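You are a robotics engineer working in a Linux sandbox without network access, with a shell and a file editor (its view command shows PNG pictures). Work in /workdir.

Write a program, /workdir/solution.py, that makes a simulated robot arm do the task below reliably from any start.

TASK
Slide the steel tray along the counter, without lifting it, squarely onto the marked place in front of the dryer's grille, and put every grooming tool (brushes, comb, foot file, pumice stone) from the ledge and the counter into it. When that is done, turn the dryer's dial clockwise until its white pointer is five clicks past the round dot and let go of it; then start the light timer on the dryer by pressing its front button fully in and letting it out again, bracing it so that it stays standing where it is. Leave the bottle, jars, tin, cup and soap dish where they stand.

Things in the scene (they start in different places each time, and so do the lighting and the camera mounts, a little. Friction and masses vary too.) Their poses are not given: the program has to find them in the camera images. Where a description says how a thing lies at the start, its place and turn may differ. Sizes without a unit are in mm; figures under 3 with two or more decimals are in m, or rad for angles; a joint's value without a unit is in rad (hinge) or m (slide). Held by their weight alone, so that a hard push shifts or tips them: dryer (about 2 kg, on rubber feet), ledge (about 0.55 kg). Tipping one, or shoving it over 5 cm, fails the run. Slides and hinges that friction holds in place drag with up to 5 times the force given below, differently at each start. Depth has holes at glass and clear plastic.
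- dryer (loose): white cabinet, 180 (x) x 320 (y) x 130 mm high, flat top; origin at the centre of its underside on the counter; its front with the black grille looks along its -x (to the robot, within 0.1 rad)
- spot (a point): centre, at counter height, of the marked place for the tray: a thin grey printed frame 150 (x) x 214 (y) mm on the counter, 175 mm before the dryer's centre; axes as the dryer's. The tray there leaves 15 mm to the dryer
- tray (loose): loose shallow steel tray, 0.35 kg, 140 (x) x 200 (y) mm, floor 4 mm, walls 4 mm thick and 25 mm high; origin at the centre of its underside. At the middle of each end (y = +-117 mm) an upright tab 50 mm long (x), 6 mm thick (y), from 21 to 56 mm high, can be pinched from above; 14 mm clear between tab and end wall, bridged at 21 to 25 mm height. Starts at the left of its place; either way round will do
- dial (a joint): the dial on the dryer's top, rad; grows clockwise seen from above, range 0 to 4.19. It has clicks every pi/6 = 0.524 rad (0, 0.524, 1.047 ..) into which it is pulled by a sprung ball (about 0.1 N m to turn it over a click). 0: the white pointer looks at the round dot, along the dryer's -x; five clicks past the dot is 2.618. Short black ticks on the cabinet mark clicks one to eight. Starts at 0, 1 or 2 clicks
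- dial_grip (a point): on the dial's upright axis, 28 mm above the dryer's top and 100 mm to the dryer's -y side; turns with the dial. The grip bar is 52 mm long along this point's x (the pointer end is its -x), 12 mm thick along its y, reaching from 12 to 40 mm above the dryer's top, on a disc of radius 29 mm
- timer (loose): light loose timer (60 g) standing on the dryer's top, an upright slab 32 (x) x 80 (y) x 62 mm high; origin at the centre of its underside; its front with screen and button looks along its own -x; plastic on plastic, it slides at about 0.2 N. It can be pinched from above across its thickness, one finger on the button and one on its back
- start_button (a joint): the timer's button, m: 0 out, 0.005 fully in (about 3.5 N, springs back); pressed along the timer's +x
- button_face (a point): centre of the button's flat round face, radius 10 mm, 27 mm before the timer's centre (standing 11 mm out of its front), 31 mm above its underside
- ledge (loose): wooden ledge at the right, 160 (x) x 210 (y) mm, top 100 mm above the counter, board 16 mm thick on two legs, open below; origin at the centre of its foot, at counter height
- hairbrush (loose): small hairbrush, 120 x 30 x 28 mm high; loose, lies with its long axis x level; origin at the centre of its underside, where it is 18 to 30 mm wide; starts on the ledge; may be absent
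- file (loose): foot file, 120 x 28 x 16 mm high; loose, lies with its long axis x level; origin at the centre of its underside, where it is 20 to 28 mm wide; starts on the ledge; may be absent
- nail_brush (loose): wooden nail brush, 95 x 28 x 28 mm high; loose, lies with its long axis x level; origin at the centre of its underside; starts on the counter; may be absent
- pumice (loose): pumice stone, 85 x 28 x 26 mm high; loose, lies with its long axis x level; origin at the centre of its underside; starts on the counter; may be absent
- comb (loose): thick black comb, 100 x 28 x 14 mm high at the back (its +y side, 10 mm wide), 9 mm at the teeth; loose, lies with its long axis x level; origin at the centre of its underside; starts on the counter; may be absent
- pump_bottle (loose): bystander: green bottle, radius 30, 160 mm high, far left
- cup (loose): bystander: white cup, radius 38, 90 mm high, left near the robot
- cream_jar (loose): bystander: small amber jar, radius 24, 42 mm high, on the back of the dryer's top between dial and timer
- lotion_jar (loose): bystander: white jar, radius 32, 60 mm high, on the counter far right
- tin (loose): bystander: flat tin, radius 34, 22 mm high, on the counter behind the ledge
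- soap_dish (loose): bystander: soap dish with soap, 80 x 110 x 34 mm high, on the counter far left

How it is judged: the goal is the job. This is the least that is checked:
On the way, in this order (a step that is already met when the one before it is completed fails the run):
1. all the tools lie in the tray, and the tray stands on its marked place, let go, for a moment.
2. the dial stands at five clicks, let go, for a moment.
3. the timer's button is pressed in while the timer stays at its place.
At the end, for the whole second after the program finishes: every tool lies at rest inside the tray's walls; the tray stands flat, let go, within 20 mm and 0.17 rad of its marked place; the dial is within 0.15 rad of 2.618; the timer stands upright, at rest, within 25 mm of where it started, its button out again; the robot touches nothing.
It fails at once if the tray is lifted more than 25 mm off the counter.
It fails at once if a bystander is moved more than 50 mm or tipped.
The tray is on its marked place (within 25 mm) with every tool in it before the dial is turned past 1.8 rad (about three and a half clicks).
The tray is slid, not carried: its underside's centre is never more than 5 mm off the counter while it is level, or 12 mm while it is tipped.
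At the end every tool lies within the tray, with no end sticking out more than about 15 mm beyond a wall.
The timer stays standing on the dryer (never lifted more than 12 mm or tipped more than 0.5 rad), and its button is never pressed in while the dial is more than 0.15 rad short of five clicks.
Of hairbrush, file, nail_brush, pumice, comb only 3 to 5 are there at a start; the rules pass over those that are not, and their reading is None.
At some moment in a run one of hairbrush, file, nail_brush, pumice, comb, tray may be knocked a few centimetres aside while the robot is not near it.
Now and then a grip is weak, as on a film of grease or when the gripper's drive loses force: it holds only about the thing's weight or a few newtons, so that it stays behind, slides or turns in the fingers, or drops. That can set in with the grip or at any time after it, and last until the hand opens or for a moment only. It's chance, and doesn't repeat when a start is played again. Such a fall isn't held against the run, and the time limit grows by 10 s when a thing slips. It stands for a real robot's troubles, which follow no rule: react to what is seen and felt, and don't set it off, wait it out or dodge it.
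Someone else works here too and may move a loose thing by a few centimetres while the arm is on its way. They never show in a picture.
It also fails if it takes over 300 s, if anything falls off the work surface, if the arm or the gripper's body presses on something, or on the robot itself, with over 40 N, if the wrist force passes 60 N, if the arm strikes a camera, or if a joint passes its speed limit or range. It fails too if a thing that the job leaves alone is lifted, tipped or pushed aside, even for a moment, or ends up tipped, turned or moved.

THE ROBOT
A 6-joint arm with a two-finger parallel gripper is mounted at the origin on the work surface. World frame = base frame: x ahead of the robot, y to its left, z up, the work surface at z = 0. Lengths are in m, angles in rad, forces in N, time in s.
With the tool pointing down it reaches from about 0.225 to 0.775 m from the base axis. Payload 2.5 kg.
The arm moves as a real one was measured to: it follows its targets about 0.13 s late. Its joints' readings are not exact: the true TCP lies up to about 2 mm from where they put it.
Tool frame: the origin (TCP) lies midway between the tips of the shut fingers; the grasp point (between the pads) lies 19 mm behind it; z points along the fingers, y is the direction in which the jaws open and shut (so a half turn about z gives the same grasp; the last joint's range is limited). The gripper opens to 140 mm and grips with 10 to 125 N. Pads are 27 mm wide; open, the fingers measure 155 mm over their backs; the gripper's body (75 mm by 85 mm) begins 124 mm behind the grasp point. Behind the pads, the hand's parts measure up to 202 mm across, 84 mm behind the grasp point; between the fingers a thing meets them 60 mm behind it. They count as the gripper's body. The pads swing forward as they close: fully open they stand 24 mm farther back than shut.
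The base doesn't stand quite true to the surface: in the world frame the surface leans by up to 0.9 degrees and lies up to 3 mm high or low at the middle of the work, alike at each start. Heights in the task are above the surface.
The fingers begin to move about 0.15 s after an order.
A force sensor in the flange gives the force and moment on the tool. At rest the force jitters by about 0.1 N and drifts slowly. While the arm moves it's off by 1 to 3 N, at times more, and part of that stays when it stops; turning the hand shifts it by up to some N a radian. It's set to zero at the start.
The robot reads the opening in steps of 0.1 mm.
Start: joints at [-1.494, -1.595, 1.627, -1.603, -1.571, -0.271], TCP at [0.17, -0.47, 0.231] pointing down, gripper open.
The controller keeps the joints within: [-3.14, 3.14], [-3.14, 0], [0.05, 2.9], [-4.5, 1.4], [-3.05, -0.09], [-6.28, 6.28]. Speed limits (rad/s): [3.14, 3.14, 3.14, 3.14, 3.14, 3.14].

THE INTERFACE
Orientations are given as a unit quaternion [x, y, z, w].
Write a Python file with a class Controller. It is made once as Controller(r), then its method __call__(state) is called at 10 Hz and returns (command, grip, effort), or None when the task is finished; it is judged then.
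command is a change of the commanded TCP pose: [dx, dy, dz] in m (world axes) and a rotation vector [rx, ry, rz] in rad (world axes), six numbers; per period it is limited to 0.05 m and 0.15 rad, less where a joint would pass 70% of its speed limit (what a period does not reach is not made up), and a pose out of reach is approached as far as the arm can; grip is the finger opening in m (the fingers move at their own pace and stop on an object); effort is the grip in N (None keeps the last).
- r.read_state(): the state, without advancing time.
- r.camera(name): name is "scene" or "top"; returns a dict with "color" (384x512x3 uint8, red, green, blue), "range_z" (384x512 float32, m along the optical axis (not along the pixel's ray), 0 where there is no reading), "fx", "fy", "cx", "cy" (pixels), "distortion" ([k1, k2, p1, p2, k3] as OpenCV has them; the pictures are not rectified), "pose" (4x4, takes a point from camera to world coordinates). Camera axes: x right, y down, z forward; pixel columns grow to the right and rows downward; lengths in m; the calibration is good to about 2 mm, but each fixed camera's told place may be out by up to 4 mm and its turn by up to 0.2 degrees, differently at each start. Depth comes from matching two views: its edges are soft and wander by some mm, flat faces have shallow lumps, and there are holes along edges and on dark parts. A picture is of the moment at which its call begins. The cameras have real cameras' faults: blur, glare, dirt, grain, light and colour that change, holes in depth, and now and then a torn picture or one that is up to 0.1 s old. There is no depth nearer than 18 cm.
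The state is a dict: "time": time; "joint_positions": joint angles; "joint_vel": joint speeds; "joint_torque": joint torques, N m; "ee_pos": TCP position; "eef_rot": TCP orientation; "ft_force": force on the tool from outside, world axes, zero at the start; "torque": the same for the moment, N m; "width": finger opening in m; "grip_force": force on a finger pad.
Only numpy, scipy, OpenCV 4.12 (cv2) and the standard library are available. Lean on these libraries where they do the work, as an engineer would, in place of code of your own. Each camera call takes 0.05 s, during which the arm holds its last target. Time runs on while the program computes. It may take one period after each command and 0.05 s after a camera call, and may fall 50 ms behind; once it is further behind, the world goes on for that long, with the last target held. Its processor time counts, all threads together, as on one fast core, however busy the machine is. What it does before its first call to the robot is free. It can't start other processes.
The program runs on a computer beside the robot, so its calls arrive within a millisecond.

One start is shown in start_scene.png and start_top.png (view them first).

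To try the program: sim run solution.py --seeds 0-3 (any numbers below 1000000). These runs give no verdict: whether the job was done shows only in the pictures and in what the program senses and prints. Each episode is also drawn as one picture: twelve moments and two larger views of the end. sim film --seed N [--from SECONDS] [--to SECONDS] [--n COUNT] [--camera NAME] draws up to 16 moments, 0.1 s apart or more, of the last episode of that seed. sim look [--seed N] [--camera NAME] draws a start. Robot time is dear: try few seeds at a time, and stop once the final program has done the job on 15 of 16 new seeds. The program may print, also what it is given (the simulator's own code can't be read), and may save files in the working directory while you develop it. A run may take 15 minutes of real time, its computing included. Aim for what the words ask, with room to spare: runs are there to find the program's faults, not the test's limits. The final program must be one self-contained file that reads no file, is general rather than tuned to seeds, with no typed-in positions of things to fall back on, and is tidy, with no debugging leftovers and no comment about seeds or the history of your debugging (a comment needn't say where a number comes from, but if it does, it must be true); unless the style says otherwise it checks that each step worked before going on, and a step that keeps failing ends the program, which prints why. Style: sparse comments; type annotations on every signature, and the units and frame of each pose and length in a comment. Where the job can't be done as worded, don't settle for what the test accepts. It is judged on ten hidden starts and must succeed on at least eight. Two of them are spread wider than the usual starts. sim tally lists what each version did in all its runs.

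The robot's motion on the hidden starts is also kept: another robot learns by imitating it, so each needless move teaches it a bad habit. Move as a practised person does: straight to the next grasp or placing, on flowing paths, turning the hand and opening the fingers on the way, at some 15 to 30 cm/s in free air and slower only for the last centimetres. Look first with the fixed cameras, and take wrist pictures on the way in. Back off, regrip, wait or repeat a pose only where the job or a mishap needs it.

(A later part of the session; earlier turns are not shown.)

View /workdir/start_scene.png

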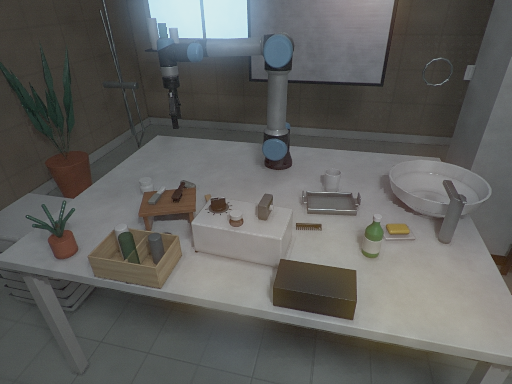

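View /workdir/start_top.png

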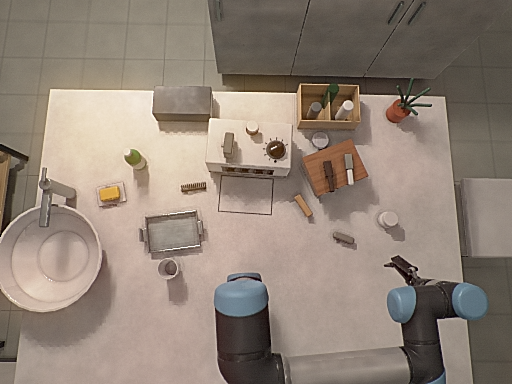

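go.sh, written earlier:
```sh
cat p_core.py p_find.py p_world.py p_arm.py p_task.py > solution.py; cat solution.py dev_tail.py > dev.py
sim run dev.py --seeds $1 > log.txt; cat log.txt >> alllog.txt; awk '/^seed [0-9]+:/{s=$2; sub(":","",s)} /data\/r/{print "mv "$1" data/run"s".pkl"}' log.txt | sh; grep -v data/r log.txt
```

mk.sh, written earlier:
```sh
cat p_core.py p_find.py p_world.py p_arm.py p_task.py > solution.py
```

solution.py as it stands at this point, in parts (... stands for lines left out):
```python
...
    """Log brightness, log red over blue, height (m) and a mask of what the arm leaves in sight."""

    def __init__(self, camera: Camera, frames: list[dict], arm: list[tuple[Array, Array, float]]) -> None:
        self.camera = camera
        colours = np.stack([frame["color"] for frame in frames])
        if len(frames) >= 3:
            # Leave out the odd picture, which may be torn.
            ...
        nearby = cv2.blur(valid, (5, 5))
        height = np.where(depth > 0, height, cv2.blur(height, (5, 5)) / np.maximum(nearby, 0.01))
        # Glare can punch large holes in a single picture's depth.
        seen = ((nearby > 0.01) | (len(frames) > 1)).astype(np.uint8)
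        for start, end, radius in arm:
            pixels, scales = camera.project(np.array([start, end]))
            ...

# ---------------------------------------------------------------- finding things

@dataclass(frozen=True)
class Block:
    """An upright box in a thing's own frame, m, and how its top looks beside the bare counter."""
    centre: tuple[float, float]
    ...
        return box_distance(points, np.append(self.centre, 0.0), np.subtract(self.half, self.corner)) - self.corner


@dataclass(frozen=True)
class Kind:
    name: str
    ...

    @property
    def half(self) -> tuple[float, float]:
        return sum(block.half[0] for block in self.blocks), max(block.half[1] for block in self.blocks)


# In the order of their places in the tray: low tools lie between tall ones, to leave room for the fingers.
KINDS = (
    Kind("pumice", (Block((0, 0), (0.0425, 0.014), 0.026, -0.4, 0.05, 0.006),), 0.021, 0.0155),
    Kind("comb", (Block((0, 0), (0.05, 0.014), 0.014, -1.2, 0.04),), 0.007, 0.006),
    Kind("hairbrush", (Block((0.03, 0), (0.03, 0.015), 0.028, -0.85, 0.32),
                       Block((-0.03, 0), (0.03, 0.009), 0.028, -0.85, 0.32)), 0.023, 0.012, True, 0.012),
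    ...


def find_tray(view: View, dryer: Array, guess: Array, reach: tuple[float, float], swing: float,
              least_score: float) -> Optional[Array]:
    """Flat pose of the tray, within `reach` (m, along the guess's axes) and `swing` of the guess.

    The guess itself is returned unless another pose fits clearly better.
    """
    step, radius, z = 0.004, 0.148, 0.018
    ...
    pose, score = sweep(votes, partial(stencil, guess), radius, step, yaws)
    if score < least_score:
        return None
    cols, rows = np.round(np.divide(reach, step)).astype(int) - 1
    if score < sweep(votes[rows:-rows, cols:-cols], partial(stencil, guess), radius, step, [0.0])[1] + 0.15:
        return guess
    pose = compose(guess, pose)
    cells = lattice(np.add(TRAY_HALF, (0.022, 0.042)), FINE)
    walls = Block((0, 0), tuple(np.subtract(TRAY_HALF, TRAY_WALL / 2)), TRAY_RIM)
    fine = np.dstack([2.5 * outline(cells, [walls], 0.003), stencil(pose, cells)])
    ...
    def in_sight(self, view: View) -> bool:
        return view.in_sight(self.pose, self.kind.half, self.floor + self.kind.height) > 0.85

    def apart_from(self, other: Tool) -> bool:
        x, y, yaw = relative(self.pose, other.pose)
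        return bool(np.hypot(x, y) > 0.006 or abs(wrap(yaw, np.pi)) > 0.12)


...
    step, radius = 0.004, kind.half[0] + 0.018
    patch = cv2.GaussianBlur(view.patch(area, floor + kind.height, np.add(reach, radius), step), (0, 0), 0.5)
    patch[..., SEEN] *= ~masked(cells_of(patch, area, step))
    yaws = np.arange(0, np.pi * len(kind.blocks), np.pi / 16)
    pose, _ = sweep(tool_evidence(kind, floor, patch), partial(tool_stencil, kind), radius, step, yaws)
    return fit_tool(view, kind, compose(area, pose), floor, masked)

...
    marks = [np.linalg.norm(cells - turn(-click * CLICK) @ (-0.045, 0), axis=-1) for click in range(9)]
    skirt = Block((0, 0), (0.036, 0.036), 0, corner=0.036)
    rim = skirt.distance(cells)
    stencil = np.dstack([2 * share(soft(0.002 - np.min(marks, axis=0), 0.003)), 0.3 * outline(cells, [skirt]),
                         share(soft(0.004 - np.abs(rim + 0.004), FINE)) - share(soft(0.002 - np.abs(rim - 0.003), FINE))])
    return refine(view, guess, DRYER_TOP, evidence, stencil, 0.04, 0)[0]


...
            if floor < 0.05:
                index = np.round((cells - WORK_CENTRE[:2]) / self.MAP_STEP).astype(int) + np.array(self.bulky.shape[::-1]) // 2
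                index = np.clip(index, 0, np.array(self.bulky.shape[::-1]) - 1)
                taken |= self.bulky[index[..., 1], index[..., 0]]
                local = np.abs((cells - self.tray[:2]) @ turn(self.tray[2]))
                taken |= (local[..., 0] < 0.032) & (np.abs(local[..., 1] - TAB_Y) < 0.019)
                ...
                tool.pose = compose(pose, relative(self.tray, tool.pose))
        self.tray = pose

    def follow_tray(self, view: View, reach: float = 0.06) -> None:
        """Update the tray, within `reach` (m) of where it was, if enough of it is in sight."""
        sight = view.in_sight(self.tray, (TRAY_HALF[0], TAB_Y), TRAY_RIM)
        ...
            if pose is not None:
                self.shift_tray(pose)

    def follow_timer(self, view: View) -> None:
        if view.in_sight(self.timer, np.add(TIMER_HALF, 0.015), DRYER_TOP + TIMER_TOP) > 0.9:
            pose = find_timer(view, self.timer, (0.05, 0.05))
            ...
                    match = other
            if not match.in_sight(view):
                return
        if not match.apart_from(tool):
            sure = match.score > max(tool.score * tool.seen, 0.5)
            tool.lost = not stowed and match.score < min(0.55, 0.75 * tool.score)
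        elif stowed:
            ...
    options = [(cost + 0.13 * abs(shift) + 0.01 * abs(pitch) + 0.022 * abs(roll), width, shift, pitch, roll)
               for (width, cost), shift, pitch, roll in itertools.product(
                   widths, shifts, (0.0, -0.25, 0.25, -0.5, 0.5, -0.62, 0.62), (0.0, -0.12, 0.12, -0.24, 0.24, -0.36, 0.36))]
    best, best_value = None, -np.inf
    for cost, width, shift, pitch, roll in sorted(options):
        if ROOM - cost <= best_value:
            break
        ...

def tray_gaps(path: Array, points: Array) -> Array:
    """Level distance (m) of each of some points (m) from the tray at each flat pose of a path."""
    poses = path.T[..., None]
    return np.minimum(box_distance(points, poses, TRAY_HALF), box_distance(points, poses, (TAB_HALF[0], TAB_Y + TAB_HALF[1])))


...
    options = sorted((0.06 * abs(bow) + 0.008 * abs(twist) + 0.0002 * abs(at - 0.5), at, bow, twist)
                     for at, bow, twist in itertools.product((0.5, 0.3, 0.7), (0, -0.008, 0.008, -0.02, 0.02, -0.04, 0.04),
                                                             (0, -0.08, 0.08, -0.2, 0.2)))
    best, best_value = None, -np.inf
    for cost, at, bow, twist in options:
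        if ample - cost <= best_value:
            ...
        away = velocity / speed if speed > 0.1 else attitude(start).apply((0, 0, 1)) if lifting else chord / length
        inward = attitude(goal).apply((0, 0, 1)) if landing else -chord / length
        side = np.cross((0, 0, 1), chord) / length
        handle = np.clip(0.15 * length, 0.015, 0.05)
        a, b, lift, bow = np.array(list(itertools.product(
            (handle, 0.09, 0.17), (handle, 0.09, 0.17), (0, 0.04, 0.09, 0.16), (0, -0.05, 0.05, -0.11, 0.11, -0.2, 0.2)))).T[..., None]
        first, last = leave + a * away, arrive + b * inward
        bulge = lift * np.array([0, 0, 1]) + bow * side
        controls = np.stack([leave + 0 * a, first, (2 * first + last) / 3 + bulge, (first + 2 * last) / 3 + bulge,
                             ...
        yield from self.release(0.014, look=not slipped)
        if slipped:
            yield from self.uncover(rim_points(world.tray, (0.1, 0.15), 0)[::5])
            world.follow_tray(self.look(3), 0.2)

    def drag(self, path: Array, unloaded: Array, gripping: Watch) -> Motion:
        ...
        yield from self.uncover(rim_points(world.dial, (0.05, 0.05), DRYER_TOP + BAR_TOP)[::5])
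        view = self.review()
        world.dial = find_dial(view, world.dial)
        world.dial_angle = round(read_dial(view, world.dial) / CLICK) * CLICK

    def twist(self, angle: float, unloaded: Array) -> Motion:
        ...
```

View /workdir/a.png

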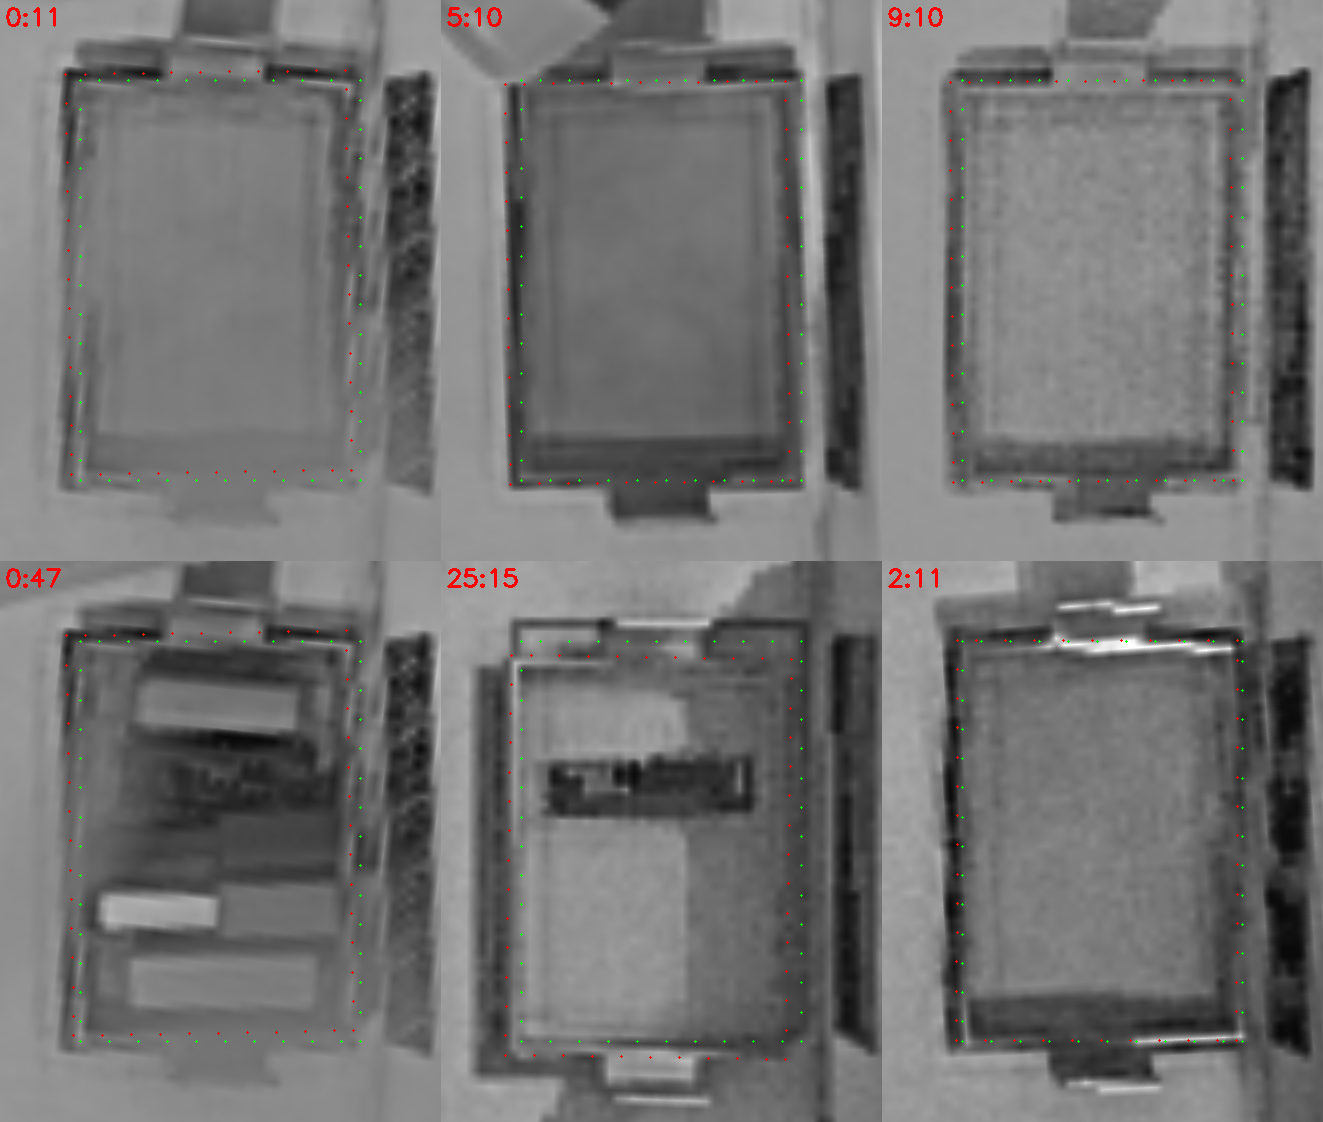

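```bash
cd /workdir && cat > e.py <<'E'
from ed import F
with F('core') as f:
    f.sub("        self.camera = camera\n        colours","        self.camera, self.averaged = camera, len(frames) > 1\n        colours")
    f.sub("(len(frames) > 1)).astype","self.averaged).astype")
with F('find') as f:
    f.sub("""              least_score: float) -> Optional[Array]:""","""              least_score: float, margin: Optional[float] = None) -> Optional[Array]:""")
    f.sub("The guess itself is returned unless another pose fits clearly better.","With a `margin`, the guess itself is returned unless another pose scores that much better.")
    f.span("    cols, rows = np.round(np.divide(reach","    pose = compose(guess, pose)\n    cells = lattice(np.add(TRAY_HALF","""    if margin is not None:
        cols, rows = np.round(np.divide(reach, step)).astype(int) - 1
        if score < sweep(votes[rows:-rows, cols:-cols], partial(stencil, guess), radius, step, [0.0])[1] + margin:
            return guess
""")
with F('world') as f:
    f.span("    def follow_tray(","    def follow_timer(",'''    def follow_tray(self, view: View, reach: float = 0.06, scatter: Iterable[float] = (0.009, 0.0065, 0.05)) -> None:
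        """Update the tray, within `reach` (m) of where it was, if enough of it is in sight.

        A shift within the `scatter` of the fit (a flat pose in the tray's frame) is ignored.
        """
        sight = view.in_sight(self.tray, (TRAY_HALF[0], TAB_Y), TRAY_RIM)
        if sight > 0.33:
            margin = None if sight > 0.95 and view.averaged else 0.15
            pose = find_tray(view, self.dryer, self.tray, (reach, reach), 0.2 + 3 * reach, 0.3 + 0.3 * sight, margin)
            if pose is not None and (np.abs(relative(self.tray, pose)) > scatter).any():
                self.shift_tray(pose)

''')
    f.sub("        if not match.apart_from(tool):\n            sure","        if not match.apart_from(tool, 0.012 if match.score < tool.score and not stowed else 0.006):\n            sure")
with F('find') as f:
    f.sub('''    def apart_from(self, other: Tool) -> bool:
''','''    def apart_from(self, other: Tool, distance: float = 0.006) -> bool:
        """Whether the two are turned to each other or lie more than `distance` (m) apart."""
''')
    f.sub("np.hypot(x, y) > 0.006 or","np.hypot(x, y) > distance or")
with F('task') as f:
    f.sub("world.follow_tray(self.look(3), 0.2)","world.follow_tray(self.look(3), 0.2, (0, 0, 0))")
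    f.sub("world.dial_angle = round(read_dial(view, world.dial) / CLICK) * CLICK","world.dial_angle = read_dial(view, world.dial)")
E
cat ed.py; python3 e.py && sh mk.sh && sed -n '/^def find_tray/,/^def counter_look/p' p_find.py | tail -22; sed -n '/def follow_tray/,/def follow_tool/p' p_world.py; awk 'length>120' solution.py | wc -l; python3 -m pyflakes solution.py
```

```text
class F:
    def __init__(s,n): s.n=f'p_{n}.py'; s.s=open(s.n).read()
    def __enter__(s): return s
    def __exit__(s,t,*a):
        if t is None: open(s.n,'w').write(s.s)
    def sub(s,a,b):
        assert a in s.s,a
        s.s=s.s.replace(a,b)
    def span(s,a,b,new):
        i=s.s.index(a);j=s.s.index(b,i); s.s=s.s[:i]+new+s.s[j:]
    def evidence(patch: Array) -> Array:
        return np.dstack([edges(patch), relief(patch, FINE)])

    coarse = view.patch(guess, z, np.add(reach, radius), step)
    coarse[..., SEEN] *= ~by_dryer(cells_of(coarse, guess, step))
    yaws = np.linspace(-swing, swing, 2 * int(swing / 0.1) + 3)
    votes = relief(coarse, step)
    pose, score = sweep(votes, partial(stencil, guess), radius, step, yaws)
    if score < least_score:
        return None
    if margin is not None:
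        cols, rows = np.round(np.divide(reach, step)).astype(int) - 1
        if score < sweep(votes[rows:-rows, cols:-cols], partial(stencil, guess), radius, step, [0.0])[1] + margin:
            return guess
    pose = compose(guess, pose)
    cells = lattice(np.add(TRAY_HALF, (0.022, 0.042)), FINE)
    walls = Block((0, 0), tuple(np.subtract(TRAY_HALF, TRAY_WALL / 2)), TRAY_RIM)
    fine = np.dstack([2.5 * outline(cells, [walls], 0.003), stencil(pose, cells)])
    return refine(view, pose, z, evidence, fine, 0.008, 0.09, by_dryer)[0]


def counter_look(view: View) -> Array:
    def follow_tray(self, view: View, reach: float = 0.06, scatter: Iterable[float] = (0.009, 0.0065, 0.05)) -> None:
        """Update the tray, within `reach` (m) of where it was, if enough of it is in sight.

        A shift within the `scatter` of the fit (a flat pose in the tray's frame) is ignored.
        """
        sight = view.in_sight(self.tray, (TRAY_HALF[0], TAB_Y), TRAY_RIM)
        if sight > 0.33:
            margin = None if sight > 0.95 and view.averaged else 0.15
            pose = find_tray(view, self.dryer, self.tray, (reach, reach), 0.2 + 3 * reach, 0.3 + 0.3 * sight, margin)
            if pose is not None and (np.abs(relative(self.tray, pose)) > scatter).any():
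                self.shift_tray(pose)

    def follow_timer(self, view: View) -> None:
        if view.in_sight(self.timer, np.add(TIMER_HALF, 0.015), DRYER_TOP + TIMER_TOP) > 0.9:
            pose = find_timer(view, self.timer, (0.05, 0.05))
            if pose is not None:
                self.timer = np.append(pose[:2], self.timer[2] + wrap(pose[2] - self.timer[2], np.pi))

    def follow_tool(self, view: View, tool: Tool) -> None:
17
```

```bash
cd /workdir && for f in core find world arm task; do awk -v f=$f 'length>120{print f":"FNR": "$0}' p_$f.py; done; python3 - <<'E'
import ast,re
s=open('solution.py').read(); t=ast.parse(s)
names=set()
for n in ast.walk(t):
    if isinstance(n,(ast.FunctionDef,ast.ClassDef)): names.add(n.name)
    if isinstance(n,ast.FunctionDef):
        if n.returns is None or any(a.annotation is None and a.arg!='self' for a in n.args.args): print('unannotated',n.name)
        for a in n.args.args:
            if not any(isinstance(m,ast.Name) and m.id==a.arg for m in ast.walk(n)): print('unused arg',n.name,a.arg)
    if isinstance(n,ast.Lambda): print('lambda',n.lineno)
    if isinstance(n,ast.Name) and isinstance(n.ctx,ast.Store): names.add(n.id)
    if isinstance(n,ast.Attribute) and isinstance(n.ctx,ast.Store): names.add(n.attr)
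    if isinstance(n,ast.alias): names.add(n.asname or n.name)
for n in sorted(names):
    if len(re.findall(r'\b'+n+r'\b',s))<2: print('unused',n)
E
```

```text
find:313:     pose, ridge = sweep((height - base) * free, stencil, radius, step, np.arange(0, np.pi * len(kind.blocks), np.pi / 16))
find:316:     pose = refine(view, compose(area, pose), z, evidence, np.dstack([outline(cells, kind.blocks), stencil(cells)]), 0.008, 0.25)[0]
find:332:                          share(soft(0.004 - np.abs(rim + 0.004), FINE)) - share(soft(0.002 - np.abs(rim - 0.003), FINE))])
world:119:                 index = np.round((cells - WORK_CENTRE[:2]) / self.MAP_STEP).astype(int) + np.array(self.bulky.shape[::-1]) // 2
world:170:         spans = [(rim_points(relative(self.tray, tool.pose), tool.kind.half, 0)[:, 1]) for tool in filter(self.stowed, self.tools)]
world:262:                 match = find_veiled_tool(view, tool.kind, tool.pose, (0.1, 0.1), floor, self.mask(None, floor, TRAY_HALF))
arm:101:     shifts = (0.0, 0.012, 0.024, 0.036, -0.04, -0.056) if len(kind.blocks) > 1 else (0.0, -0.012, 0.012, -0.022, 0.022, -end, end)
arm:104:                    widths, shifts, (0.0, -0.25, 0.25, -0.5, 0.5, -0.62, 0.62), (0.0, -0.12, 0.12, -0.24, 0.24, -0.36, 0.36))]
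arm:158:     return np.minimum(box_distance(points, poses, TRAY_HALF), box_distance(points, poses, (TAB_HALF[0], TAB_Y + TAB_HALF[1])))
arm:177:         return float((gaps + np.maximum(ample - np.minimum(gaps[0], gaps[-1].clip(0) + (gaps[-1] < 0)), 0)).min(initial=1.0))
arm:182:                      for at, bow, twist in itertools.product((0.5, 0.3, 0.7), (0, -0.008, 0.008, -0.02, 0.02, -0.04, 0.04),
arm:219:             parts.append([(x, y, z) for x in (-half_x, half_x) for y in np.linspace(-half_y, half_y, int(half_y / 0.013) + 2)])
arm:250:             (handle, 0.09, 0.17), (handle, 0.09, 0.17), (0, 0.04, 0.09, 0.16), (0, -0.05, 0.05, -0.11, 0.11, -0.2, 0.2)))).T[..., None]
arm:259:             return (comb(5, k) * u ** k * (1 - u) ** (5 - k)) @ controls[chosen], start[3:] + u * u * (3 - 2 * u) * (goal - start)[3:]
task:210:                 self.arm.recalibrate(np.median(self.sightings[1:] or [0.7 * self.sightings[0].clip(-0.005, 0.005)], axis=0))
task:341:             held = np.array([relative(world.tray, hand)[0], side * TAB_Y, np.pi * round((hand[2] - world.tray[2]) / np.pi)])
task:370:                 if abs(y - tool.slot) + 0.05 * abs(np.sin(yaw)) > 0.015 and self.tries[f"stow the {tool.kind.name}"] < 4:
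unused Controller
unused __call__
unused annotations
```

```bash
cd /workdir && cat > e.py <<'E'
from ed import F
with F('find') as f:
    f.sub("""    pose, ridge = sweep((height - base) * free, stencil, radius, step, np.arange(0, np.pi * len(kind.blocks), np.pi / 16))
""","""    pose, ridge = sweep((height - base) * free, stencil, radius, step, kind.yaws)
""")
    f.sub("""    yaws = np.arange(0, np.pi * len(kind.blocks), np.pi / 16)
    pose, _ = sweep(tool_evidence(kind, floor, patch), partial(tool_stencil, kind), radius, step, yaws)""","""    pose, _ = sweep(tool_evidence(kind, floor, patch), partial(tool_stencil, kind), radius, step, kind.yaws)""")
    f.sub("""max(block.half[1] for block in self.blocks)
""","""max(block.half[1] for block in self.blocks)

    @property
    def yaws(self) -> Array:
        \"\"\"The turns to try in a search; a tool of one block looks the same either way round.\"\"\"
        return np.arange(0, np.pi * len(self.blocks), np.pi / 16)
""")
    f.sub("""    pose = refine(view, compose(area, pose), z, evidence, np.dstack([outline(cells, kind.blocks), stencil(cells)]), 0.008, 0.25)[0]
""","""    fine = np.dstack([outline(cells, kind.blocks), stencil(cells)])
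    pose = refine(view, compose(area, pose), z, evidence, fine, 0.008, 0.25)[0]
""")
    f.span("    stencil = np.dstack([2 * share(soft(0.002 - np.min(marks","    return refine(view, guess, DRYER_TOP","""    contrast = share(soft(0.004 - np.abs(rim + 0.004), FINE)) - share(soft(0.002 - np.abs(rim - 0.003), FINE))
    stencil = np.dstack([2 * share(soft(0.002 - np.min(marks, axis=0), 0.003)), 0.3 * outline(cells, [skirt]), contrast])
""".replace("    stencil = np.dstack([2 * share(soft(0.002 - np.min(marks, axis=0), 0.003)), 0.3","    ticks = share(soft(0.002 - np.min(marks, axis=0), 0.003))\n    stencil = np.dstack([2 * ticks, 0.3"))
with F('world') as f:
    f.span("                index = np.round((cells - WORK","                taken |= self.bulky","""                size = np.array(self.bulky.shape[::-1])
                index = np.round((cells - WORK_CENTRE[:2]) / self.MAP_STEP).astype(int) + size // 2
                index = np.clip(index, 0, size - 1)
""")
    f.sub("""        spans = [(rim_points(relative(self.tray, tool.pose), tool.kind.half, 0)[:, 1]) for tool in filter(self.stowed, self.tools)]
""","""        spans = [rim_points(relative(self.tray, tool.pose), tool.kind.half, 0)[:, 1]
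                 for tool in self.tools if self.stowed(tool)]
""")
    f.sub("""                match = find_veiled_tool(view, tool.kind, tool.pose, (0.1, 0.1), floor, self.mask(None, floor, TRAY_HALF))
""","""                masked = self.mask(None, floor, TRAY_HALF)
                match = find_veiled_tool(view, tool.kind, tool.pose, (0.1, 0.1), floor, masked)
""")
with F('arm') as f:
    f.span("    shifts = (0.0, 0.012, 0.024","    best, best_value = None, -np.inf\n    for cost, width","""    handled = len(kind.blocks) > 1
    shifts = (0.0, 0.012, 0.024, 0.036, -0.04, -0.056) if handled else either_way(0.012, 0.022, end)
    options = [(cost + 0.13 * abs(shift) + 0.01 * abs(pitch) + 0.022 * abs(roll), width, shift, pitch, roll)
               for (width, cost), shift, pitch, roll in itertools.product(
                   widths, shifts, either_way(0.25, 0.5, 0.62), either_way(0.12, 0.24, 0.36))]
""")
    f.sub("""@dataclass
class Grasp:""","""def either_way(*sizes: float) -> list[float]:
    return [0.0] + [sign * size for size in sizes for sign in (-1, 1)]


@dataclass
class Grasp:""")
    f.sub("""    poses = path.T[..., None]
    return np.minimum(box_distance(points, poses, TRAY_HALF), box_distance(points, poses, (TAB_HALF[0], TAB_Y + TAB_HALF[1])))""","""    poses, tabs = path.T[..., None], (TAB_HALF[0], TAB_Y + TAB_HALF[1])
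    return np.minimum(box_distance(points, poses, TRAY_HALF), box_distance(points, poses, tabs))""")
    f.sub("""        return float((gaps + np.maximum(ample - np.minimum(gaps[0], gaps[-1].clip(0) + (gaps[-1] < 0)), 0)).min(initial=1.0))""","""        at_ends = np.minimum(gaps[0], np.where(gaps[-1] < 0, 1.0, gaps[-1]))
        return float((gaps + np.maximum(ample - at_ends, 0)).min(initial=1.0))""")
    f.span("                     for at, bow, twist in itertools.product((0.5","    best, best_value = None, -np.inf\n    for cost, at","""                     for at, bow, twist in itertools.product(
                         (0.5, 0.3, 0.7), either_way(0.008, 0.02, 0.04), either_way(0.08, 0.2)))
""")
    f.sub("""            parts.append([(x, y, z) for x in (-half_x, half_x) for y in np.linspace(-half_y, half_y, int(half_y / 0.013) + 2)])""","""            across = np.linspace(-half_y, half_y, int(half_y / 0.013) + 2)
            parts.append([(x, y, z) for x in (-half_x, half_x) for y in across])""")
    f.span("        handle = np.clip(0.15","        first, last = leave","""        handles = (np.clip(0.15 * length, 0.015, 0.05), 0.09, 0.17)
        shapes = itertools.product(handles, handles, (0, 0.04, 0.09, 0.16), either_way(0.05, 0.11, 0.2))
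        a, b, lift, bow = np.array(list(shapes)).T[..., None]
""")
    f.sub("""            return (comb(5, k) * u ** k * (1 - u) ** (5 - k)) @ controls[chosen], start[3:] + u * u * (3 - 2 * u) * (goal - start)[3:]""","""            bernstein = comb(5, k) * u ** k * (1 - u) ** (5 - k)
            return bernstein @ controls[chosen], start[3:] + u * u * (3 - 2 * u) * (goal - start)[3:]""")
with F('task') as f:
    f.sub("""                self.arm.recalibrate(np.median(self.sightings[1:] or [0.7 * self.sightings[0].clip(-0.005, 0.005)], axis=0))""","""                trusted = self.sightings[1:] or [0.7 * self.sightings[0].clip(-0.005, 0.005)]
                self.arm.recalibrate(np.median(trusted, axis=0))""")
    f.sub("""            held = np.array([relative(world.tray, hand)[0], side * TAB_Y, np.pi * round((hand[2] - world.tray[2]) / np.pi)])""","""            half_turns = round((hand[2] - world.tray[2]) / np.pi)
            held = np.array([relative(world.tray, hand)[0], side * TAB_Y, np.pi * half_turns])""")
    f.sub("""                if abs(y - tool.slot) + 0.05 * abs(np.sin(yaw)) > 0.015 and self.tries[f"stow the {tool.kind.name}"] < 4:""","""                off = abs(y - tool.slot) + 0.05 * abs(np.sin(yaw))
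                if off > 0.015 and self.tries[f"stow the {tool.kind.name}"] < 4:""")
E
python3 e.py && sh mk.sh; awk 'length>120' solution.py; sh go.sh 100-103
```

```text
seed 100: ran (39.11 s, 0.71 s of it while the program computed)
  peaks (forces smoothed over 0.04 s; joint_speed as a share of its limit): {'wrist_N': 25.89, 'joint_speed': 0.37}; upsets: ['tray knocked at 8.8 s']
  printed:
    0.0 slide_tray 
    7.8 stow comb
       10.1 TRAY d=[17.  5. -2.] off=[17.  5. -2.]
    13.5 slide_tray 
       15.3 comb placed d=[ -2.   2. -18.] 0.70->0.92 floor 0.004
    16.3 stow file
    23.0 stow pumice
       25.2 file placed d=[ 3. -1. -4.] 0.70->0.87 floor 0.004
    27.7 turn_dial 
       30.2 pumice placed d=[ -4.   0. -82.] 0.70->0.72 floor 0.004
    32.9 press_button 
    36.7 uncover 
    Done.
    end [-0. -0.  0.] [('p', -4, -52, -5), ('c', 2, -2, 178), ('f', 3, 51, 0)]
seed 101: ran (37.48 s, 0.73 s of it while the program computed)
  peaks (forces smoothed over 0.04 s; joint_speed as a share of its limit): {'wrist_N': 5.65, 'joint_speed': 0.41}; upsets: ['hairbrush knocked at 32.5 s']
  printed:
    0.0 slide_tray 
    7.9 stow comb
    13.6 stow file
       16.2 comb placed d=[-4.  2.  6.] 0.70->0.84 floor 0.004
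    19.4 stow hairbrush
       22.6 file placed d=[-1. -0. -4.] 0.70->0.83 floor 0.004
    26.1 turn_dial 
       28.3 hairbrush placed d=[  2.   2. -10.] 0.70->0.98 floor 0.004
    31.5 press_button 
    35.0 uncover 
    Done.
    end [-0.  0.  0.] [('c', -5, -50, 0), ('h', 2, 2, -1), ('f', 1, 52, 179)]
seed 102: ran (56.63 s, 1.48 s of it while the program computed)
  peaks (forces smoothed over 0.04 s; joint_speed as a share of its limit): {'wrist_N': 9.74, 'joint_speed': 0.42}; upsets: ['tray was moved 26 mm at 4.3 s', 'pumice knocked at 11.6 s']
  printed:
    0.0 slide_tray 
       4.5 TRAY d=[-25.   7.   5.] off=[-82. 338. -91.]
       4.5 BROKEN_OFF at [0.441 0.236 0.087] w 0.0900 F [-0.5  1.   0.9]
    8.8 stow comb
       11.7 pumice LOST d=[0. 0. 0.] 0.85->0.85 floor 0.000
       11.7 recover pumice [ 0.682 -0.056 -0.236] floor 0.130 score 0.61 stowed False
    15.0 stow file
       17.8 comb placed d=[-2.  0. 11.] 0.70->0.96 floor 0.004
    21.3 stow pumice
       24.4 BROKEN_OFF at [ 0.65  -0.049  0.145] w 0.0052 F [-3.2  6.   0.5]
    24.6 search pumice
    24.6 uncover 
       26.3 file placed d=[-2.  1. 28.] 0.70->0.78 floor 0.004
       26.3 recover pumice [0.687 0.312 0.1  ] floor 0.000 score 0.84 stowed False
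    26.3 stow pumice
    33.6 stow hairbrush
       36.1 pumice placed d=[  1.   3. -10.] 0.70->0.74 floor 0.004
    39.2 stow nail_brush
       41.6 hairbrush placed d=[ -2.   1. -26.] 0.70->0.87 floor 0.004
    44.7 turn_dial 
       47.0 nail_brush placed d=[-1. -1. -7.] 0.70->0.96 floor 0.004
    50.6 press_button 
    54.1 uncover 
    Done.
    end [0. 0. 0.] [('p', 1, -68, -2), ('c', -2, -34, 1), ('h', -2, 1, -2), ('f', -2, 34, 1), ('n', -1, 68, -1)]
seed 103: ran (45.73 s, 1.13 s of it while the program computed)
  peaks (forces smoothed over 0.04 s; joint_speed as a share of its limit): {'wrist_N': 17.07, 'joint_speed': 0.36}; upsets: ['tray was moved 18 mm at 4.0 s', 'comb knocked at 25.0 s']
  printed:
    0.0 slide_tray 
       4.5 TRAY d=[  1. -17.  42.] off=[-52. 215.  71.]
       4.7 BROKEN_OFF at [0.434 0.16  0.097] w 0.0900 F [-1.2  1.7 -5.7]
    8.2 stow comb
    15.9 stow pumice
       19.4 comb placed d=[-5.  1.  7.] 0.70->0.77 floor 0.004
    23.0 stow hairbrush
       25.1 pumice placed d=[  1.   2. -24.] 0.70->0.83 floor 0.004
    28.1 stow nail_brush
       30.6 comb MOVED d=[ -3.  18. -34.] 0.77->0.66 floor 0.004
       30.6 hairbrush placed d=[-1. -2.  3.] 0.70->0.99 floor 0.004
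    33.3 turn_dial 
       35.6 nail_brush placed d=[ 1.  2. -9.] 0.70->0.98 floor 0.004
    39.2 press_button 
    43.3 uncover 
    Done.
    end [0. 0. 0.] [('p', -1, -68, 178), ('c', 8, -42, 177), ('h', -1, 20, 0), ('n', -1, 64, 178)]
seed 100 drawn, picture: /workdir/pics/film_84_100.png
seed 101 drawn, picture: /workdir/pics/film_84_101.png
seed 102 drawn, picture: /workdir/pics/film_84_102.png
seed 103 drawn, picture: /workdir/pics/film_84_103.png
4 run
```

View /workdir/pics/film_84_102.png

View /workdir/pics/film_84_100.png

```bash
cd /workdir && cat v2.py; python3 v2.py 100 9 17;  sim tally | tail -2
```

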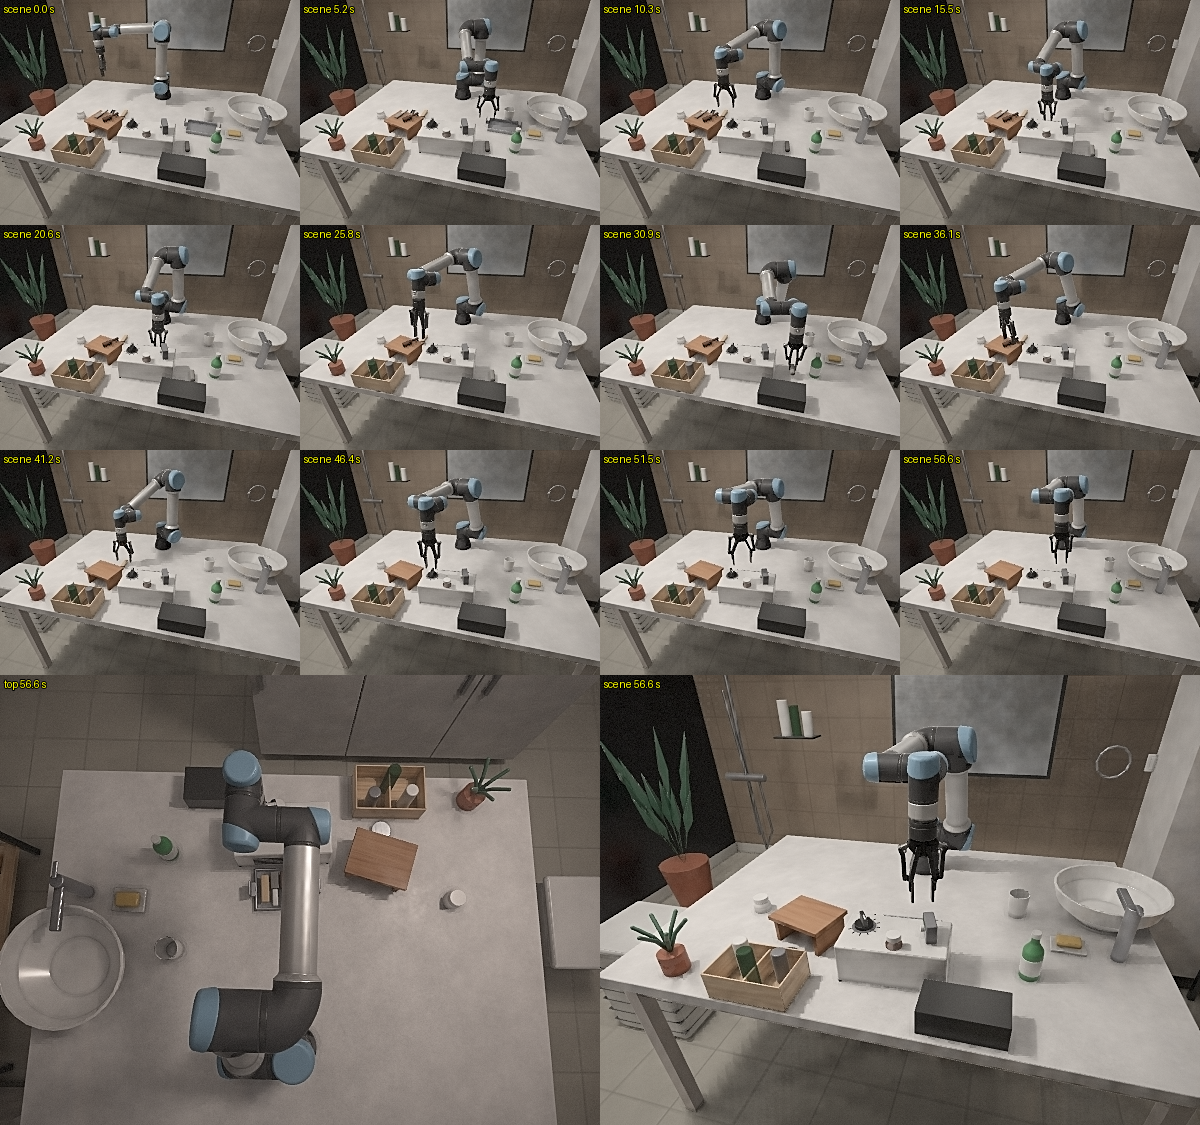

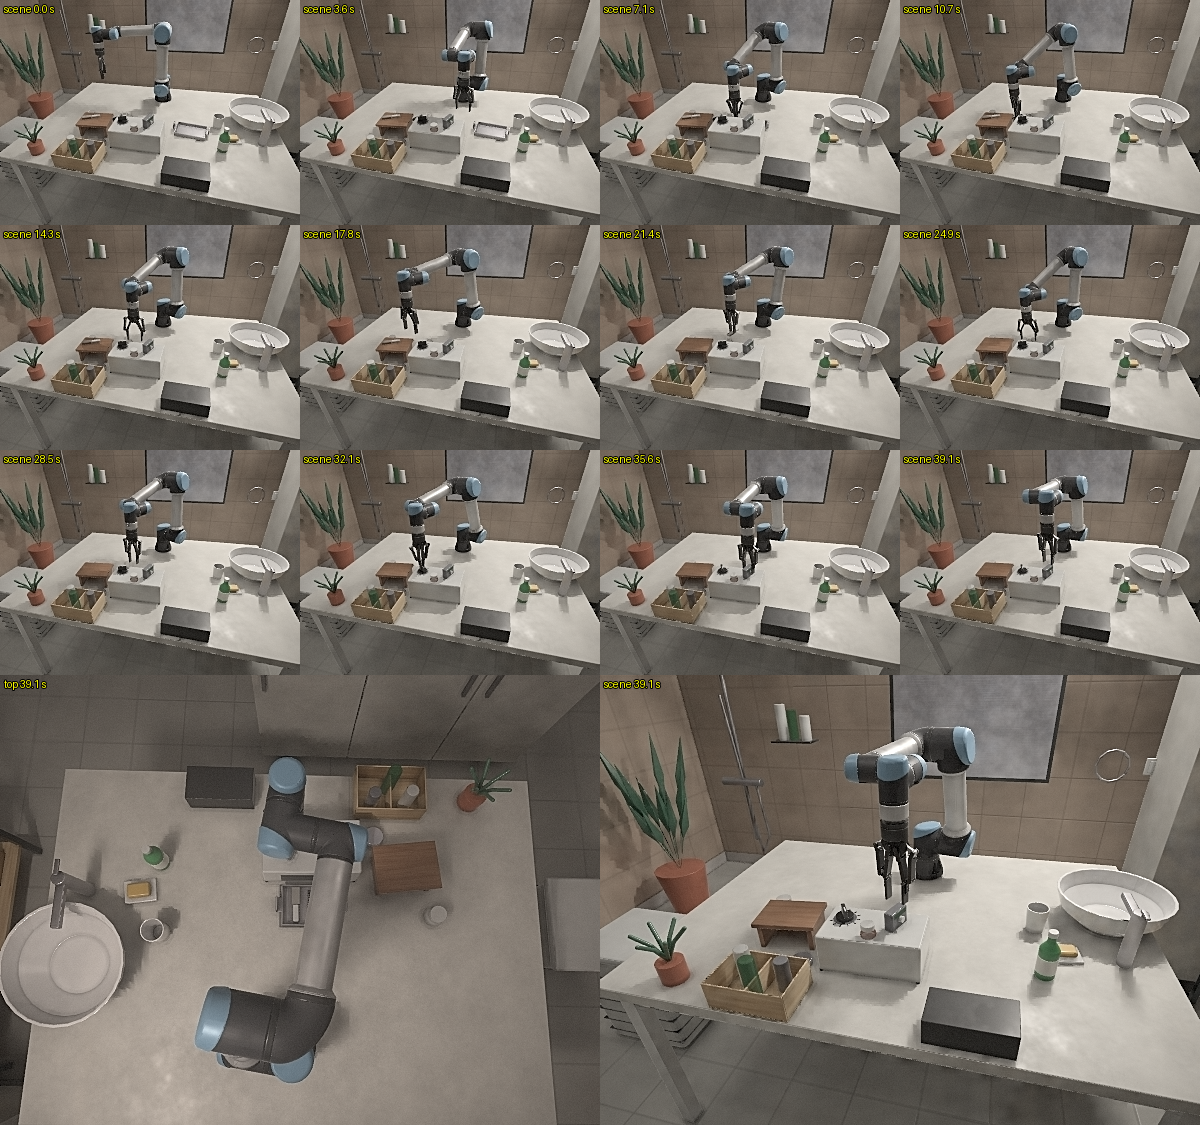

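```text
from lib import *
import sys
for st,p,w,ph in runlog(sys.argv[1]):
    if float(sys.argv[2])<st['time']<float(sys.argv[3]): print(ph[:5],round(st['time'],2),p.round(4),round(w,3),round(st['width'],4),st['ft_force'].round(1),st['torque'].round(2),round(st['grip_force'],1))
stow 9.08 [ 0.409  -0.2752  0.0663 -0.5692  0.      0.    ] 0.1 0.1 [0.1 0.5 1.9] [ 0.03 -0.   -0.  ] 0.0
stow 9.18 [ 0.4049 -0.2829  0.0523 -0.6103  0.      0.    ] 0.1 0.1 [0.7 1.3 0.8] [ 0.01  0.   -0.  ] 0.0
stow 9.28 [ 0.4038 -0.2849  0.039  -0.6206  0.      0.    ] 0.1 0.1 [ 0.8 -0.1 -0.5] [-0.04  0.03 -0.  ] 0.0
stow 9.38 [ 0.4038 -0.2849  0.0261 -0.6206  0.      0.    ] 0.1 0.1 [0.4 0.4 0. ] [-0.07  0.05 -0.  ] 0.0
stow 9.48 [ 0.4038 -0.2849  0.0169 -0.6206  0.      0.    ] 0.1 0.1 [1.  0.2 1.2] [-0.02  0.01 -0.01] 0.0
stow 9.58 [ 0.4038 -0.2849  0.0103 -0.6206  0.      0.    ] 0.1 0.1 [ 2.6  0.1 -0.5] [ 0.02  0.01 -0.  ] 0.0
stow 9.68 [ 0.4038 -0.2849  0.0055 -0.6206  0.      0.    ] 0.1 0.1 [ 0.8  0.6 -0.5] [ 0.03  0.01 -0.01] 0.0
stow 9.78 [ 0.4038 -0.2849  0.0035 -0.6206  0.      0.    ] 0.1 0.1 [0.7 1.4 0.1] [ 0.03  0.   -0.  ] 0.0
stow 9.88 [ 0.4038 -0.2849  0.0035 -0.6206  0.      0.    ] 0.0 0.1 [0.9 0.5 0.3] [ 0.02 -0.01  0.  ] 0.0
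stow 9.98 [ 0.4038 -0.2849  0.0035 -0.6206  0.      0.    ] 0.0 0.1 [0.5 1.1 0.6] [ 0.03  0.01 -0.  ] 0.0
stow 10.08 [ 0.4038 -0.2837  0.0035 -0.6206  0.      0.    ] 0.0 0.0901 [0.7 0.7 0.3] [ 0.02 -0.    0.  ] 0.0
stow 10.38 [ 0.4038 -0.2837  0.0035 -0.6206  0.      0.    ] 0.0 0.0271 [0.8 0.6 1.7] [-0.02 -0.04 -0.  ] 12.6
stow 10.48 [ 0.4038 -0.2837  0.0069 -0.6206  0.      0.    ] 0.0 0.0271 [0.7 0.  1.7] [ 0.02 -0.02 -0.  ] 12.6
stow 10.58 [ 0.4038 -0.2837  0.0172 -0.6206  0.      0.    ] 0.0 0.0271 [ 0.3  0.7 -0.2] [ 0.04  0.01 -0.  ] 12.4
stow 10.68 [ 0.405  -0.2801  0.0334 -0.6114  0.      0.    ] 0.0 0.0271 [ 0.6  0.9 -1.4] [ 0.03  0.01 -0.  ] 12.4
stow 10.78 [ 0.4092 -0.2675  0.0515 -0.5786  0.      0.    ] 0.0 0.0271 [ 0.5 -0.3 -0.6] [-0.02  0.02 -0.01] 12.4
stow 10.88 [ 0.4149 -0.2497  0.0682 -0.5313  0.      0.    ] 0.0 0.0271 [ 0.8  0.3 -0.2] [-0.13  0.04 -0.01] 12.4
stow 10.98 [ 0.4211 -0.2308  0.0828 -0.4798  0.      0.    ] 0.0 0.0271 [0.5 0.5 1. ] [-0.08  0.04 -0.01] 12.4
stow 11.08 [ 0.4274 -0.2114  0.096  -0.426   0.      0.    ] 0.0 0.0271 [0.4 0.6 0.9] [-0.02  0.01 -0.01] 12.4
stow 11.18 [ 0.4339 -0.1916  0.1083 -0.3708  0.      0.    ] 0.0 0.0271 [ 0.5  0.9 -1.5] [ 0.02 -0.01  0.  ] 12.4
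stow 11.28 [ 0.4404 -0.1717  0.12   -0.3147  0.      0.    ] 0.0 0.0271 [ 1.   1.9 -0.9] [0.01 0.   0.01] 12.4
stow 11.38 [ 0.447  -0.1515  0.131  -0.258   0.      0.    ] 0.0 0.0271 [2.6 0.7 0.1] [ 0.04 -0.01 -0.01] 12.4
stow 11.48 [ 0.4537 -0.131   0.1414 -0.2007  0.      0.    ] 0.0 0.0271 [1.8 1.8 1.2] [ 0.03 -0.   -0.  ] 12.4
stow 11.58 [ 0.4604 -0.1103  0.1509 -0.143   0.      0.    ] 0.0 0.0271 [ 2.1  1.4 -0.4] [ 0.03 -0.01 -0.  ] 12.4
stow 11.68 [ 0.4673 -0.0891  0.159  -0.0848  0.      0.    ] 0.0 0.0271 [ 1.2  1.7 -1.3] [ 0.03 -0.01  0.  ] 12.4
stow 11.78 [ 0.4737 -0.0696  0.1636 -0.0325  0.      0.    ] 0.0 0.0271 [ 0.9  1.5 -0.3] [ 0.03 -0.01  0.  ] 12.4
stow 11.88 [ 0.4783 -0.0553  0.1621  0.0049  0.      0.    ] 0.0 0.0271 [ 0.4  1.4 -0.9] [ 0.07 -0.01  0.  ] 12.4
stow 11.98 [ 0.4805 -0.0488  0.1526  0.0214  0.      0.    ] 0.0 0.0271 [2.1 3.5 0.2] [ 0.12 -0.04  0.02] 12.4
stow 12.08 [ 0.4806 -0.0485  0.1349  0.0221  0.      0.    ] 0.0 0.0271 [0.4 2.5 0.8] [ 0.18 -0.05  0.  ] 12.4
stow 12.18 [ 0.4806 -0.0485  0.1103  0.0221  0.      0.    ] 0.0 0.0271 [1.1 1.9 1.7] [ 0.16 -0.06  0.01] 12.4
stow 12.28 [ 0.4806 -0.0485  0.0828  0.0221  0.      0.    ] 0.0 0.0271 [0.8 1.7 1.4] [ 0.07 -0.02  0.01] 12.4
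stow 12.38 [ 0.4806 -0.0485  0.0588  0.0221  0.      0.    ] 0.0 0.0271 [1.8 1.4 0.4] [ 0.05 -0.02  0.01] 12.4
stow 12.48 [ 0.4806 -0.0485  0.0414  0.0221  0.      0.    ] 0.0 0.0271 [ 1.   3.8 -1.6] [ 0.05 -0.01  0.  ] 12.4
stow 12.58 [ 0.4806 -0.0485  0.029   0.0221  0.      0.    ] 0.0 0.0271 [ 2.2  2.7 -1.3] [ 0.05 -0.01  0.01] 12.4
stow 12.68 [ 0.4806 -0.0485  0.0204  0.0221  0.      0.    ] 0.0 0.0271 [ 1.8  2.8 -0.6] [ 0.05 -0.02  0.  ] 12.4
stow 12.78 [ 0.4806 -0.0485  0.0149  0.0221  0.      0.    ] 0.0 0.0271 [ 1.4  1.1 -1.8] [ 0.05 -0.01 -0.  ] 12.4
stow 12.88 [ 0.4806 -0.0485  0.0119  0.0221  0.      0.    ] 0.0 0.0271 [ 1.4  2.3 -1.4] [ 0.06 -0.01 -0.01] 12.4
stow 12.98 [ 0.4806 -0.0485  0.009   0.0221  0.      0.    ] 0.0 0.0271 [ 1.3  1.4 -0.2] [ 0.05 -0.01  0.  ] 12.4
stow 13.08 [ 0.4806 -0.0485  0.009   0.0221  0.      0.    ] 0.0 0.0271 [1.1 1.2 0.2] [ 0.04 -0.01 -0.  ] 12.4
stow 13.18 [ 0.4806 -0.0485  0.009   0.0221  0.      0.    ] 0.036 0.0271 [1.1 1.5 0.1] [ 0.04 -0.   -0.01] 12.4
stow 13.28 [ 0.4806 -0.0485  0.009   0.0221  0.      0.    ] 0.036 0.0271 [1.3 1.8 0.2] [ 0.04 -0.01  0.  ] 12.4
stow 13.38 [ 0.4806 -0.0485  0.009   0.0221  0.      0.    ] 0.036 0.0352 [1.  1.8 0.5] [ 0.05 -0.01 -0.  ] 0.0
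slide 13.48 [ 0.4806 -0.0485  0.0123  0.0221  0.      0.    ] 0.036 0.0361 [1.7 1.7 0.7] [ 0.04 -0.01 -0.  ] 0.0
slide 13.58 [ 0.4806 -0.0485  0.0221  0.0221  0.      0.    ] 0.036 0.0361 [1.5 2.  0.1] [ 0.04 -0.01 -0.  ] 0.0
slide 13.68 [ 0.4806 -0.0487  0.0362  0.0221  0.      0.    ] 0.09 0.0361 [1.8 1.5 0.1] [ 0.05 -0.01  0.  ] 0.0
slide 13.78 [ 0.4807 -0.055   0.0513  0.0221  0.      0.    ] 0.09 0.0361 [ 2.8  1.3 -0.5] [ 0.05 -0.02  0.  ] 0.0
slide 13.88 [ 0.481  -0.0688  0.0695  0.0221  0.      0.    ] 0.09 0.046 [ 1.9  3.6 -0.7] [ 0.15 -0.01  0.01] 0.0
slide 13.98 [ 0.4815 -0.0896  0.0866  0.0221  0.      0.    ] 0.09 0.0709 [1.6 3.1 0.7] [0.18 0.   0.  ] 0.0
slide 14.08 [ 0.482  -0.1145  0.0966  0.0221  0.      0.    ] 0.09 0.0897 [2.1 3.6 0.1] [ 0.18 -0.01  0.  ] 0.0
slide 14.18 [ 0.4826 -0.1389  0.0959  0.0221  0.      0.    ] 0.09 0.09 [3.1 2.4 1.3] [ 0.14 -0.01 -0.  ] 0.0
slide 14.33 [ 0.483  -0.1577  0.0856  0.0221  0.      0.    ] 0.09 0.09 [1.  2.8 0.3] [ 0.2  0.  -0. ] 0.0
slide 14.43 [ 0.4831 -0.1654  0.0726  0.0221  0.      0.    ] 0.09 0.09 [2.8 1.2 1.2] [ 0.02 -0.02 -0.  ] 0.0
slide 14.58 [ 0.4831 -0.1655  0.0598  0.0221  0.      0.    ] 0.09 0.09 [1.8 1.7 0.8] [-0.   -0.01  0.  ] 0.0
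slide 14.68 [ 0.4831 -0.1655  0.0501  0.0221  0.      0.    ] 0.09 0.09 [0.7 1.8 1. ] [-0.06 -0.01 -0.  ] 0.0
slide 14.78 [ 0.4831 -0.1655  0.0432  0.0221  0.      0.    ] 0.09 0.09 [1.4 1.4 1. ] [ 0.01 -0.01  0.  ] 0.0
slide 14.88 [ 0.4831 -0.1655  0.0383  0.0221  0.      0.    ] 0.09 0.09 [1.  2.5 0.4] [ 0.04 -0.    0.  ] 0.0
slide 14.98 [ 0.4831 -0.1655  0.036   0.0221  0.      0.    ] 0.09 0.09 [ 0.6  2.4 -0.2] [ 0.05 -0.01  0.  ] 0.0
slide 15.08 [ 0.4831 -0.1655  0.036   0.0221  0.      0.    ] 0.0 0.09 [0.6 1.3 0.3] [ 0.04  0.   -0.  ] 0.0
slide 15.18 [ 0.4831 -0.1655  0.036   0.0221  0.      0.    ] 0.0 0.09 [ 1.5  1.7 -0.2] [ 0.05 -0.01  0.  ] 0.0
slide 15.28 [ 0.4831 -0.1658  0.036   0.0221  0.      0.    ] 0.0 0.08 [ 1.8  1.5 -0.4] [ 0.04 -0.02  0.01] 0.0
slide 15.53 [ 0.4831 -0.1658  0.036   0.0221  0.      0.    ] 0.0 0.0176 [1.7 2.1 0. ] [ 0.04 -0.01  0.01] 0.0
slide 15.63 [ 0.4831 -0.1658  0.036   0.0221  0.      0.    ] 0.0 0.0042 [0.9 1.3 2.5] [-0.17  0.27  0.11] 37.0
slide 15.73 [ 0.4802 -0.1668  0.036   0.0225  0.      0.    ] 0.0 0.0042 [0.7 1.5 2.7] [-0.11  0.25  0.11] 36.9
slide 15.83 [ 0.4739 -0.1689  0.036   0.0233  0.      0.    ] 0.0 0.0042 [2.3 2.2 1.8] [ 0.18 -0.27  0.02] 36.9
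slide 15.93 [ 0.4692 -0.1705  0.036   0.0239  0.      0.    ] 0.0 0.0042 [3.4 2.7 1. ] [ 0.14 -0.35 -0.11] 36.8
slide 16.03 [ 0.4666 -0.1713  0.036   0.0242  0.      0.    ] 0.0 0.0042 [2.8 2.1 0.6] [ 0.1  -0.26 -0.1 ] 36.8
slide 16.13 [ 0.4666 -0.1713  0.036   0.0242  0.      0.    ] 0.0 0.0042 [2.4 2.2 0.7] [ 0.08 -0.21 -0.08] 36.8
slide 16.23 [ 0.4666 -0.1713  0.036   0.0242  0.      0.    ] 0.018 0.0042 [2.3 2.3 1.2] [ 0.09 -0.21 -0.08] 36.8
stow 16.33 [ 0.4666 -0.1713  0.0394  0.0242  0.      0.    ] 0.018 0.0042 [2.5 2.5 1.4] [ 0.09 -0.26 -0.09] 36.8
stow 16.58 [ 0.4666 -0.1713  0.0495  0.0242  0.      0.    ] 0.018 0.0182 [1.8 2.5 0.1] [ 0.04 -0.01 -0.01] 0.0
stow 16.68 [ 0.4666 -0.1713  0.0664  0.0242  0.      0.    ] 0.018 0.0182 [ 1.6  1.8 -1. ] [ 0.06 -0.01  0.01] 0.0
stow 16.78 [ 0.4674 -0.1729  0.0899  0.0172  0.      0.    ] 0.1 0.0182 [ 1.4  2.  -1.4] [ 0.05 -0.01  0.  ] 0.0
stow 16.93 [ 0.4714 -0.1811  0.1139 -0.0207  0.      0.    ] 0.1 0.0182 [ 1.2  3.6 -0.2] [0.08 0.03 0.  ] 0.0
version 13, dev.py: 4 runs, on seeds 100-103; peak wrist force 26 N, highest fall 2 mm, largest shift of a thing to be left alone 3 mm
The program as it stands hasn't run.
```

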